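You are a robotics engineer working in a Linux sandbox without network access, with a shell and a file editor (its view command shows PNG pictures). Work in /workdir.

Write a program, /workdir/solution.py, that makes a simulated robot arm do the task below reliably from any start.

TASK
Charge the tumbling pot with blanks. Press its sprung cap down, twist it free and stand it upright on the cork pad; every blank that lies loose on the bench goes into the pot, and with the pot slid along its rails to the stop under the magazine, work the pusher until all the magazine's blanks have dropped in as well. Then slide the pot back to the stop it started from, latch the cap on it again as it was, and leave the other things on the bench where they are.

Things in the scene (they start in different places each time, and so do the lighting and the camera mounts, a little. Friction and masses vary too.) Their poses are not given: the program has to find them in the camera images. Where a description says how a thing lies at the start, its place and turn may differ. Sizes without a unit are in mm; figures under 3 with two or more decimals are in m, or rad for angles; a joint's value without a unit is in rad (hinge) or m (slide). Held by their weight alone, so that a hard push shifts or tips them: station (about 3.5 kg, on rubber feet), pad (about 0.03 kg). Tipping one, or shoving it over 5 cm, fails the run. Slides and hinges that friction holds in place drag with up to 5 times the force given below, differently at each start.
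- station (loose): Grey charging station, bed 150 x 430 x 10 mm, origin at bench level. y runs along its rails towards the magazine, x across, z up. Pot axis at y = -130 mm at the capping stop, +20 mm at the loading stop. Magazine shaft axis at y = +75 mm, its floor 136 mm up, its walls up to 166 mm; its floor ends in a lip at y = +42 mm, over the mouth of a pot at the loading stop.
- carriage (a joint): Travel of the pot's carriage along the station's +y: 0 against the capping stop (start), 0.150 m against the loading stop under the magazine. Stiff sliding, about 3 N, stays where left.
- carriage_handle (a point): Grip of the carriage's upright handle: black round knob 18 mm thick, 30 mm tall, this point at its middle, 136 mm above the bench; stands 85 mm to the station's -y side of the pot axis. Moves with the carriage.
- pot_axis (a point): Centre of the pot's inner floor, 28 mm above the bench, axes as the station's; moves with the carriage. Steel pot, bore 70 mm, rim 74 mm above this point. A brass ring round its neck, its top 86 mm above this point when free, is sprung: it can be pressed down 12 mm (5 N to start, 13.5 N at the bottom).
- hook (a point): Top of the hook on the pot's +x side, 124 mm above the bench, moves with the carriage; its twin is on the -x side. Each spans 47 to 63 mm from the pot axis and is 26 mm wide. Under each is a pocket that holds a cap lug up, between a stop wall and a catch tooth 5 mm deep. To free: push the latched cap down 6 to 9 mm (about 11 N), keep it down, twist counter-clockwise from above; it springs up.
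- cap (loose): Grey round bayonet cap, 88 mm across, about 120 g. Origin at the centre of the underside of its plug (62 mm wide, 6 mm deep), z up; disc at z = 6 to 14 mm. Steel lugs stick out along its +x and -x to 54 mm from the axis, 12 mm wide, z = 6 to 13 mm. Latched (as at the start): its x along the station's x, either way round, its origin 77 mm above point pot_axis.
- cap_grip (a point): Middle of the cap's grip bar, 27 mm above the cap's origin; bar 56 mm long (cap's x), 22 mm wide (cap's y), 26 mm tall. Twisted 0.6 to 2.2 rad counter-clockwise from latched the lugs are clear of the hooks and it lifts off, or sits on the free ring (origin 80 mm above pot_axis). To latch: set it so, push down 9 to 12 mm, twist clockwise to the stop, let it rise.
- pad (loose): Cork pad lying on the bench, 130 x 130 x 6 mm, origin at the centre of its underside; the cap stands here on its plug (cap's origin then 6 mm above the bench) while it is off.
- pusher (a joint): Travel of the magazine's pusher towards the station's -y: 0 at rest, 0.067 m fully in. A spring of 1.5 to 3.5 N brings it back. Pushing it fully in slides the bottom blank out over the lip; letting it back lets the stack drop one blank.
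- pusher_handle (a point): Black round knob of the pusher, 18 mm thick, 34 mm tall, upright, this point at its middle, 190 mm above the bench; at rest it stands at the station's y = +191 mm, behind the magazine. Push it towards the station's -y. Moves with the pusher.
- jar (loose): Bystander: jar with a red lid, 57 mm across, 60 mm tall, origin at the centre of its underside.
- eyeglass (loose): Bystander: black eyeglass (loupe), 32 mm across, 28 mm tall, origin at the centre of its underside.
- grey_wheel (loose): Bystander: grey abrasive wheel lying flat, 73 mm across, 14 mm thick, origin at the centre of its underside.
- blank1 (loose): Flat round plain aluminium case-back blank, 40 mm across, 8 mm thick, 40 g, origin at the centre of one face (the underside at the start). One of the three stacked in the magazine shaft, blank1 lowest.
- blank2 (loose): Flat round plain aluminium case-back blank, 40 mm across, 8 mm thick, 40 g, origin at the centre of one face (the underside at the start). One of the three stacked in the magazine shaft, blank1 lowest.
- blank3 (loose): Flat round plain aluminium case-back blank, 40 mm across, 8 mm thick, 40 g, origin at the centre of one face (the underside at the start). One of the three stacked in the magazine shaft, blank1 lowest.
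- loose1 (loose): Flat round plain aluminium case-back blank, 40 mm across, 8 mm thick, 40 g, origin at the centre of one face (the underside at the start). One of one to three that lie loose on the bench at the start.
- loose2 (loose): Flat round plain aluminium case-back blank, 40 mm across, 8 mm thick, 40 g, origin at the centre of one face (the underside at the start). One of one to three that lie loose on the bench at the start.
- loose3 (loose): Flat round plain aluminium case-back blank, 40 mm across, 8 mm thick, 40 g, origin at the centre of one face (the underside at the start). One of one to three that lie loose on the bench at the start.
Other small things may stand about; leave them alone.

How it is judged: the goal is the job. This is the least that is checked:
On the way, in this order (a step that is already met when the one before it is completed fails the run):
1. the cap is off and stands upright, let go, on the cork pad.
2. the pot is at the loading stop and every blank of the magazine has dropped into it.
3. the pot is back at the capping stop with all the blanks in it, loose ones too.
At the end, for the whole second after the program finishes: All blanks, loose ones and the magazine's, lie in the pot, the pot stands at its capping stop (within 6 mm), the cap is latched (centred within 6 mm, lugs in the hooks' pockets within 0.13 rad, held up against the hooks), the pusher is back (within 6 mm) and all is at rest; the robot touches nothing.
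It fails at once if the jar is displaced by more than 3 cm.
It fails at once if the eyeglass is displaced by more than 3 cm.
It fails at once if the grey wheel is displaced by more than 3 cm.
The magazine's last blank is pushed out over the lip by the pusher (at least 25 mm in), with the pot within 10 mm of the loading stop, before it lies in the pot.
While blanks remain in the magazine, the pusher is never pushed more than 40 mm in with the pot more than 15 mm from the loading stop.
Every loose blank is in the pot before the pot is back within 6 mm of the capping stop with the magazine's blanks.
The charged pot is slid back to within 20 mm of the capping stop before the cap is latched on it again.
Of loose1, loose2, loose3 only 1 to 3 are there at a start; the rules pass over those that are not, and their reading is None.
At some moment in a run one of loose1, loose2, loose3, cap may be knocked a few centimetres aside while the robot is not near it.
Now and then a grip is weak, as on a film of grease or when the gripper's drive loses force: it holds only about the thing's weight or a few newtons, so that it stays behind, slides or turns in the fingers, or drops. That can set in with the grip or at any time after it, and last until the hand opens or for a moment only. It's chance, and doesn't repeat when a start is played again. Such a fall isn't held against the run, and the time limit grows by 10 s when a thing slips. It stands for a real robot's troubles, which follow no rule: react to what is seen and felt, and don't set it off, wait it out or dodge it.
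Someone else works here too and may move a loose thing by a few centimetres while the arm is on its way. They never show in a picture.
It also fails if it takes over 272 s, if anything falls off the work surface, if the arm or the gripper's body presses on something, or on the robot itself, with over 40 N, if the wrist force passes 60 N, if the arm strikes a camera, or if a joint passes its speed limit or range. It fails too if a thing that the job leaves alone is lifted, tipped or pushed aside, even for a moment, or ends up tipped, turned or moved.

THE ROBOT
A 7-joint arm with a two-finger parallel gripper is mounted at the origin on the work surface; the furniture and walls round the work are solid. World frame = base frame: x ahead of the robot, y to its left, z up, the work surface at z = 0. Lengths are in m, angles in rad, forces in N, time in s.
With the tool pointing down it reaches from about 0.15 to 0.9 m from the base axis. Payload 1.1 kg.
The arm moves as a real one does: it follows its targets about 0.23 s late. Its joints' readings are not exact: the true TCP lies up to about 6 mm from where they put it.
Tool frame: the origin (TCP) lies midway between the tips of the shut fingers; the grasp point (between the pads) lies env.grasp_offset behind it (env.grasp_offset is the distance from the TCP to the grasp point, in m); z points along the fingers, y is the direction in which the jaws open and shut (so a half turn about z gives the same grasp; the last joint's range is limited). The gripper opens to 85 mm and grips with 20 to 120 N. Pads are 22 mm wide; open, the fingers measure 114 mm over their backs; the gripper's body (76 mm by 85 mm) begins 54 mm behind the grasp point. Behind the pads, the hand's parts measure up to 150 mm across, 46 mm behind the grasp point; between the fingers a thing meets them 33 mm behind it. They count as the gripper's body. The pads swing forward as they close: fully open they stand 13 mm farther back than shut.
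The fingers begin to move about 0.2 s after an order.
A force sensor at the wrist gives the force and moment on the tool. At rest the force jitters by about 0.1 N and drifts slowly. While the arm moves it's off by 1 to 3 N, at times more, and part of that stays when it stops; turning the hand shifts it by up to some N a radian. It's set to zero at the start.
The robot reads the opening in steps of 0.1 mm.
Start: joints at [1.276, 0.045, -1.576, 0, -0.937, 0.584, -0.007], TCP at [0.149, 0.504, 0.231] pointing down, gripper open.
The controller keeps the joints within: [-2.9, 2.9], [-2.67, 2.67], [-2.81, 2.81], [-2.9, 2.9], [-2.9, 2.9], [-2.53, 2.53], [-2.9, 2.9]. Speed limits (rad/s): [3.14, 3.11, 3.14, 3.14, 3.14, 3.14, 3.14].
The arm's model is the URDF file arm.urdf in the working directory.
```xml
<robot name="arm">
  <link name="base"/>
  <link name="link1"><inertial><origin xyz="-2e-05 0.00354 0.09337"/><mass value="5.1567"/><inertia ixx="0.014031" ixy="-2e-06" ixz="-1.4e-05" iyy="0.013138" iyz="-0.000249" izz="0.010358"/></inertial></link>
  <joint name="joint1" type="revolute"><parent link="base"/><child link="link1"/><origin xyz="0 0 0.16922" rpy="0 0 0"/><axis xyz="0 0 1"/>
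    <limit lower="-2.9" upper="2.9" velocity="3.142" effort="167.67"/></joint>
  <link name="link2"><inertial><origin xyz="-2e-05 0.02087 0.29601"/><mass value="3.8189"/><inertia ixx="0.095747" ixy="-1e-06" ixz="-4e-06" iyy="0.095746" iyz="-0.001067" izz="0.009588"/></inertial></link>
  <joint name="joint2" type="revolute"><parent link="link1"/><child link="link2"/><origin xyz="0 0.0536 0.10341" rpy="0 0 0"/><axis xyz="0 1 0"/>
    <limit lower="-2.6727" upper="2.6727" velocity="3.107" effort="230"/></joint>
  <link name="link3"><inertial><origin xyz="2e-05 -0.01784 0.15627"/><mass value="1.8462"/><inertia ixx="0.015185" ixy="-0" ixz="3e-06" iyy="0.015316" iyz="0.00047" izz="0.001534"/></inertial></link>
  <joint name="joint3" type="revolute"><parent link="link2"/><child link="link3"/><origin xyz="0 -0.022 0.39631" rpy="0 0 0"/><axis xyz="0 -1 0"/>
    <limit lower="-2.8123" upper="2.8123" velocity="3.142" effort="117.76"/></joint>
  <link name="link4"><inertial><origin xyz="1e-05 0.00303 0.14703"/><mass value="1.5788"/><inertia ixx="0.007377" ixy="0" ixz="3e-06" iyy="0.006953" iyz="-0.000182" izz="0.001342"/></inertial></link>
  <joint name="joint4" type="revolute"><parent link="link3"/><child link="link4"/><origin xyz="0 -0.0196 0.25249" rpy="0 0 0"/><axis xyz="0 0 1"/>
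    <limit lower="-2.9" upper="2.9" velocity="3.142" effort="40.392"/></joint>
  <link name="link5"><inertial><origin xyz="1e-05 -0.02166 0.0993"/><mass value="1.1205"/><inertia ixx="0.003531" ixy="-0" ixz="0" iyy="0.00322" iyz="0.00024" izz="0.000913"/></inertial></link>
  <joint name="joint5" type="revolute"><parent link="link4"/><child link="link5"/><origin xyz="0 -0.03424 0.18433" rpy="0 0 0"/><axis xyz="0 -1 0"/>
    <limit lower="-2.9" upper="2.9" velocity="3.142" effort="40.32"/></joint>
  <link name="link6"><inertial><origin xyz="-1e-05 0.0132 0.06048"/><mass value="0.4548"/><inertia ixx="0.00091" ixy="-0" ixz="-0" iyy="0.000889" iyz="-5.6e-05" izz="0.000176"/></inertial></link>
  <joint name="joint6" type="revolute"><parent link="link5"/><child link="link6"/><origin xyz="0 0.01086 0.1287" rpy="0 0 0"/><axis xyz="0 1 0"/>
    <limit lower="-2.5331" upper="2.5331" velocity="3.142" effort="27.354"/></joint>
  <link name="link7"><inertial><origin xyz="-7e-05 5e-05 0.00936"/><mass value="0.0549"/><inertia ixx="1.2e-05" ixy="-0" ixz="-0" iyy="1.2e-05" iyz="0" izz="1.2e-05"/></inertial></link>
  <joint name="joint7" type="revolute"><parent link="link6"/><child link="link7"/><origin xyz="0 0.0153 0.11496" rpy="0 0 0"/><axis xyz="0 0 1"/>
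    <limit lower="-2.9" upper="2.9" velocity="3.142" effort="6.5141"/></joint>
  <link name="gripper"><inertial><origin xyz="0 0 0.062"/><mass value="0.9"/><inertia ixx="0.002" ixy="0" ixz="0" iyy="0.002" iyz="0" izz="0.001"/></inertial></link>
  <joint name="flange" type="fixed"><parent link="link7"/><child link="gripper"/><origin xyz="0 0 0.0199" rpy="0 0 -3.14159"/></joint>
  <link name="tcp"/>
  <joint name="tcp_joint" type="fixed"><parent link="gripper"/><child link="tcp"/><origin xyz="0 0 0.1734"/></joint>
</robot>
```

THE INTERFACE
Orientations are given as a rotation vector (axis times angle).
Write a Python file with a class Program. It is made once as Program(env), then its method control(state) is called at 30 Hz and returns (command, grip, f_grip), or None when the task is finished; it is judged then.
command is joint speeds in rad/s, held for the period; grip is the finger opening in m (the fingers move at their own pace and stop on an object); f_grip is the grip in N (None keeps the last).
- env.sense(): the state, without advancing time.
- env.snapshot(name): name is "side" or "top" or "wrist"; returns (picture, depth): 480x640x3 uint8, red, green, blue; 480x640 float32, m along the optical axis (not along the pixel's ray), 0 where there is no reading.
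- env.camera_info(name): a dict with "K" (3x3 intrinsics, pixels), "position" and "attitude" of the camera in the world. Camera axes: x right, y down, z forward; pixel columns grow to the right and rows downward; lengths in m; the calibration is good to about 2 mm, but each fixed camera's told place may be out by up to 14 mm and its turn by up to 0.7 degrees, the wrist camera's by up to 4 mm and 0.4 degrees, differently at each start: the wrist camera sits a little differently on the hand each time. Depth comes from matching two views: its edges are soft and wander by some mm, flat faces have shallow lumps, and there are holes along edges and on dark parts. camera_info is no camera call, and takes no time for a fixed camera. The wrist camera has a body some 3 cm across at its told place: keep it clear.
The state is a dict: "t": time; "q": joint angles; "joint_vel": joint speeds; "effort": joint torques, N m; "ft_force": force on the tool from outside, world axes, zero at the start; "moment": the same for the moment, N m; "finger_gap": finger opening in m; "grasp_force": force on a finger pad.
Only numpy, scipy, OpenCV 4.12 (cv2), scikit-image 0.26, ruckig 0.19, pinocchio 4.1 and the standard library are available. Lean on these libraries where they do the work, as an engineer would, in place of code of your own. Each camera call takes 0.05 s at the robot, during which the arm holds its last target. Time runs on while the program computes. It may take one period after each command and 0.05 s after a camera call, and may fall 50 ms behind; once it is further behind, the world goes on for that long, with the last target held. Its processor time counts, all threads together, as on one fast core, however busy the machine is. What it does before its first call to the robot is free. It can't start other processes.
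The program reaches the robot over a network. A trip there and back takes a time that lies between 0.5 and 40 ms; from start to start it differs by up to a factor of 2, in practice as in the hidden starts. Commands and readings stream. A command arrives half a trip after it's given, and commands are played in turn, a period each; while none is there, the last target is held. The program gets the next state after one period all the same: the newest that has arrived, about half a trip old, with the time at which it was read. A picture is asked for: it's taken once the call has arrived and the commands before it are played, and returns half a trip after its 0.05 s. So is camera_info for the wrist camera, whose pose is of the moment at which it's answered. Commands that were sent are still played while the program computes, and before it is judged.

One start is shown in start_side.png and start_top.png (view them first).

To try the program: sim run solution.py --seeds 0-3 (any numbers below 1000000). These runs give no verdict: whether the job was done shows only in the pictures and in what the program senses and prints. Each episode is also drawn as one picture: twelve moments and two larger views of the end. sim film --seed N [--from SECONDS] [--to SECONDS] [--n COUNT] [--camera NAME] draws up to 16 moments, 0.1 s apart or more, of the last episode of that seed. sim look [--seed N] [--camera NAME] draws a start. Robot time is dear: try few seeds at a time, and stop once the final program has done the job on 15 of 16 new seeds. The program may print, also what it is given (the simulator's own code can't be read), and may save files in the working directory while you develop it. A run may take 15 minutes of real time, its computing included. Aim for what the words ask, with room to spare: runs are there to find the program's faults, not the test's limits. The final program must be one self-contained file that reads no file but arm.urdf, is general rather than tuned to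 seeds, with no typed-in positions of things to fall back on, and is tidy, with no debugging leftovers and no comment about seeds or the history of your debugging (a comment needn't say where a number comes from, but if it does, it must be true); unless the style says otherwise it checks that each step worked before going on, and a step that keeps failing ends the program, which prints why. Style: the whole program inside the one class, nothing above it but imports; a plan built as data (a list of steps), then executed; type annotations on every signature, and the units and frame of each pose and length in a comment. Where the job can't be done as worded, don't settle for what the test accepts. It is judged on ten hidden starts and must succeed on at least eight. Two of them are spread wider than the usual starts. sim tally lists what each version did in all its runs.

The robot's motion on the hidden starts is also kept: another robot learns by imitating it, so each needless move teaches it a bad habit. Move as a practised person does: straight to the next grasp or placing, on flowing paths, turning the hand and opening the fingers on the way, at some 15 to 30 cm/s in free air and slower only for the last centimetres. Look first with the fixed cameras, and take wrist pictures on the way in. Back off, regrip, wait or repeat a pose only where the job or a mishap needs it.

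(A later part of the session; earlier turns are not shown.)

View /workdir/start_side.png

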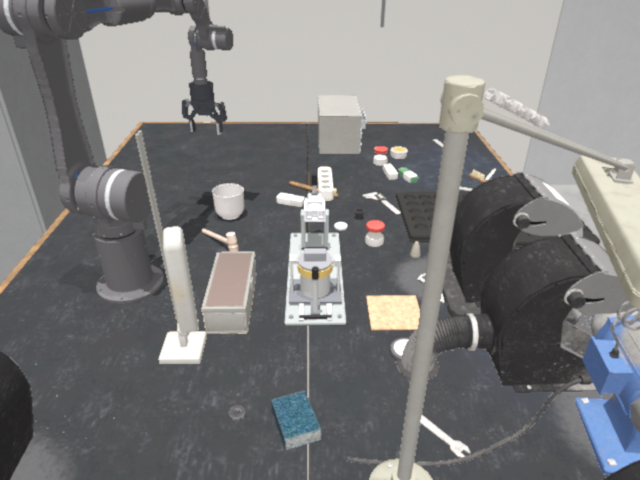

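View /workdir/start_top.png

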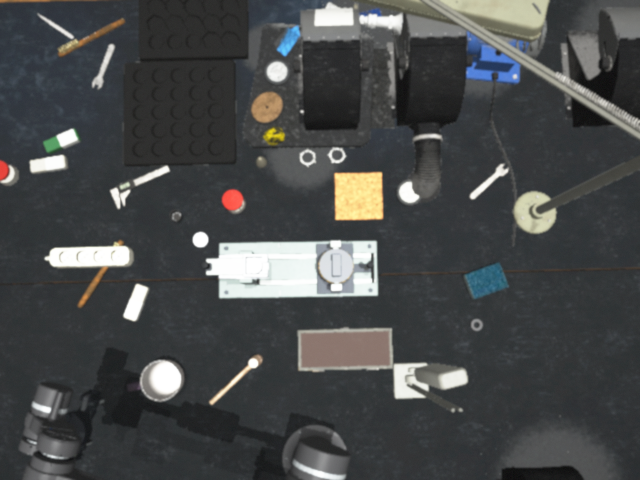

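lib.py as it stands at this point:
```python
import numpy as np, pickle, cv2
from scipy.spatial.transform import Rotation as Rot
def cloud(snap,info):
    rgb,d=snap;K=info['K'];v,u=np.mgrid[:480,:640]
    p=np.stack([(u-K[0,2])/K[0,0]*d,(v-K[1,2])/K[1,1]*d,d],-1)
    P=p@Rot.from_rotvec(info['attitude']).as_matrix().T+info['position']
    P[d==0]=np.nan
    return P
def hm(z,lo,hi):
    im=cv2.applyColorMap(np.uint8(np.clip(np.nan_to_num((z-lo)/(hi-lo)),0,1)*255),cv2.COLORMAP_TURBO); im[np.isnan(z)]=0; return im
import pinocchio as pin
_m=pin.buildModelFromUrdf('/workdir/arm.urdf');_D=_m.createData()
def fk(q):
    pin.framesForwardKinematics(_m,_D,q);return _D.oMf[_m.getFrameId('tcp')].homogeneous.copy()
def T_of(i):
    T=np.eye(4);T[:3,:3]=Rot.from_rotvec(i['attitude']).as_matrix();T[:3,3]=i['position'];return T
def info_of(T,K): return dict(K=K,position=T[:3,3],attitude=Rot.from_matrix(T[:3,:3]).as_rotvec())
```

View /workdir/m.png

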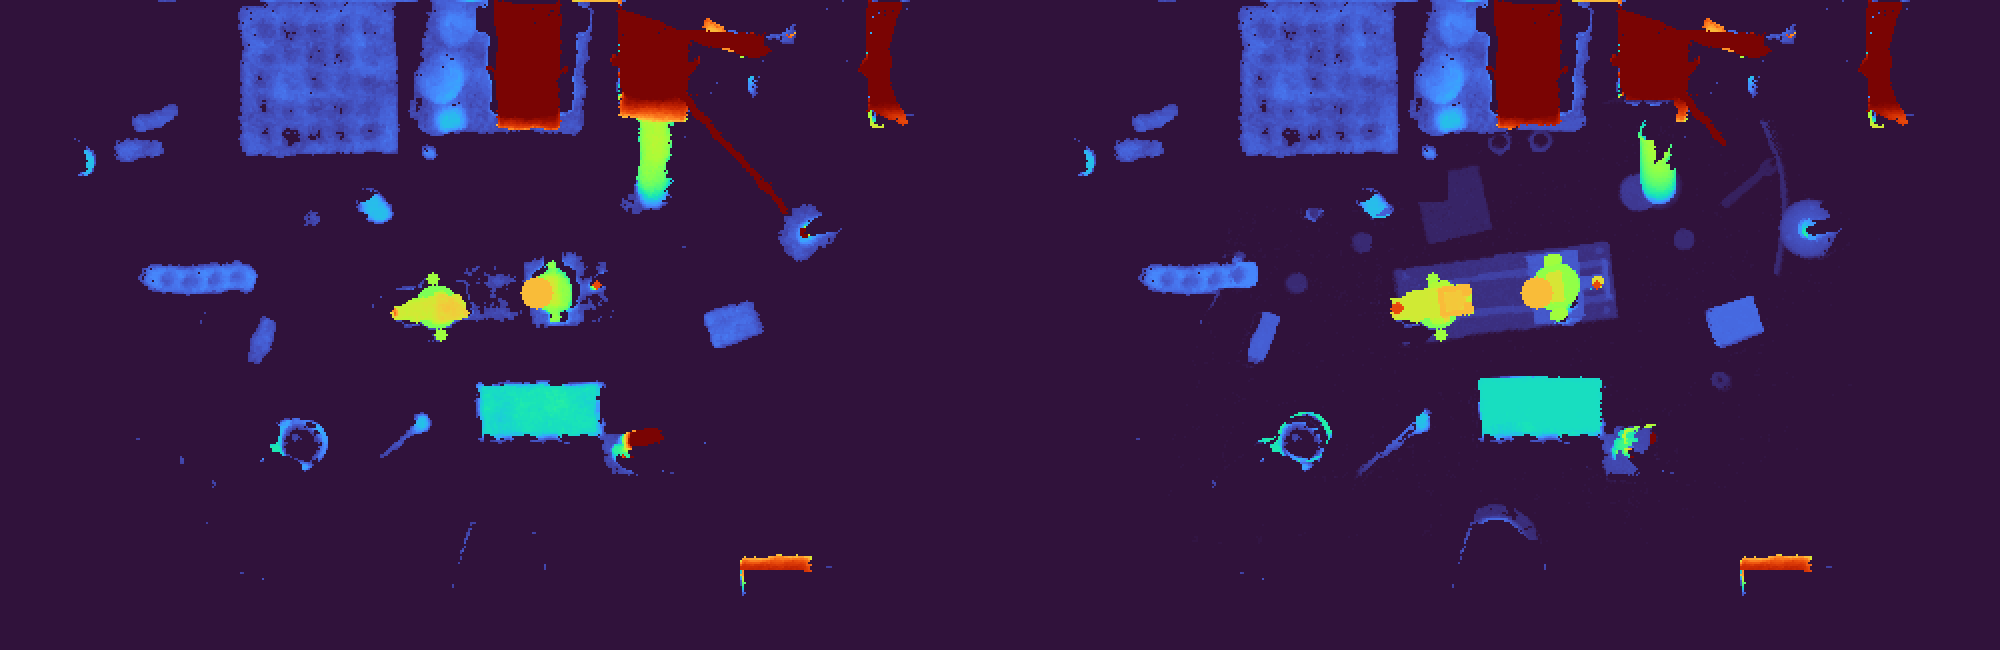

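```bash
cd /workdir; cat > a3.py <<'E'
from lib import *
out=[]
for i in [1,2,3,4,5,6]+list(range(9,29))+[1,2]:
    im=cv2.imread(f'pics/look_{i}.png');hsv=cv2.cvtColor(im,cv2.COLOR_BGR2HSV)
    pale=hsv[...,2]>1.5*np.median(hsv[...,2])+10
    pale&=cv2.inRange(hsv,(8,50,90),(35,255,255))==0
    filled=np.zeros(pale.shape,np.uint8)
    cv2.drawContours(filled, cv2.findContours(np.uint8(pale), cv2.RETR_EXTERNAL, cv2.CHAIN_APPROX_SIMPLE)[0], -1, 1, -1)
    filled = cv2.morphologyEx(filled, cv2.MORPH_CLOSE, np.ones((3, 3), np.uint8))
    wide = cv2.morphologyEx(filled, cv2.MORPH_OPEN, cv2.getStructuringElement(cv2.MORPH_ELLIPSE, (35, 35)))
    out.append(np.dstack([filled*255,wide*255,im[...,1]])[170:330,150:470])
cv2.imwrite('m.png',np.vstack([np.hstack(out[i:i+4]) for i in range(0,28,4)]))
E
python a3.py
```

View /workdir/m.png

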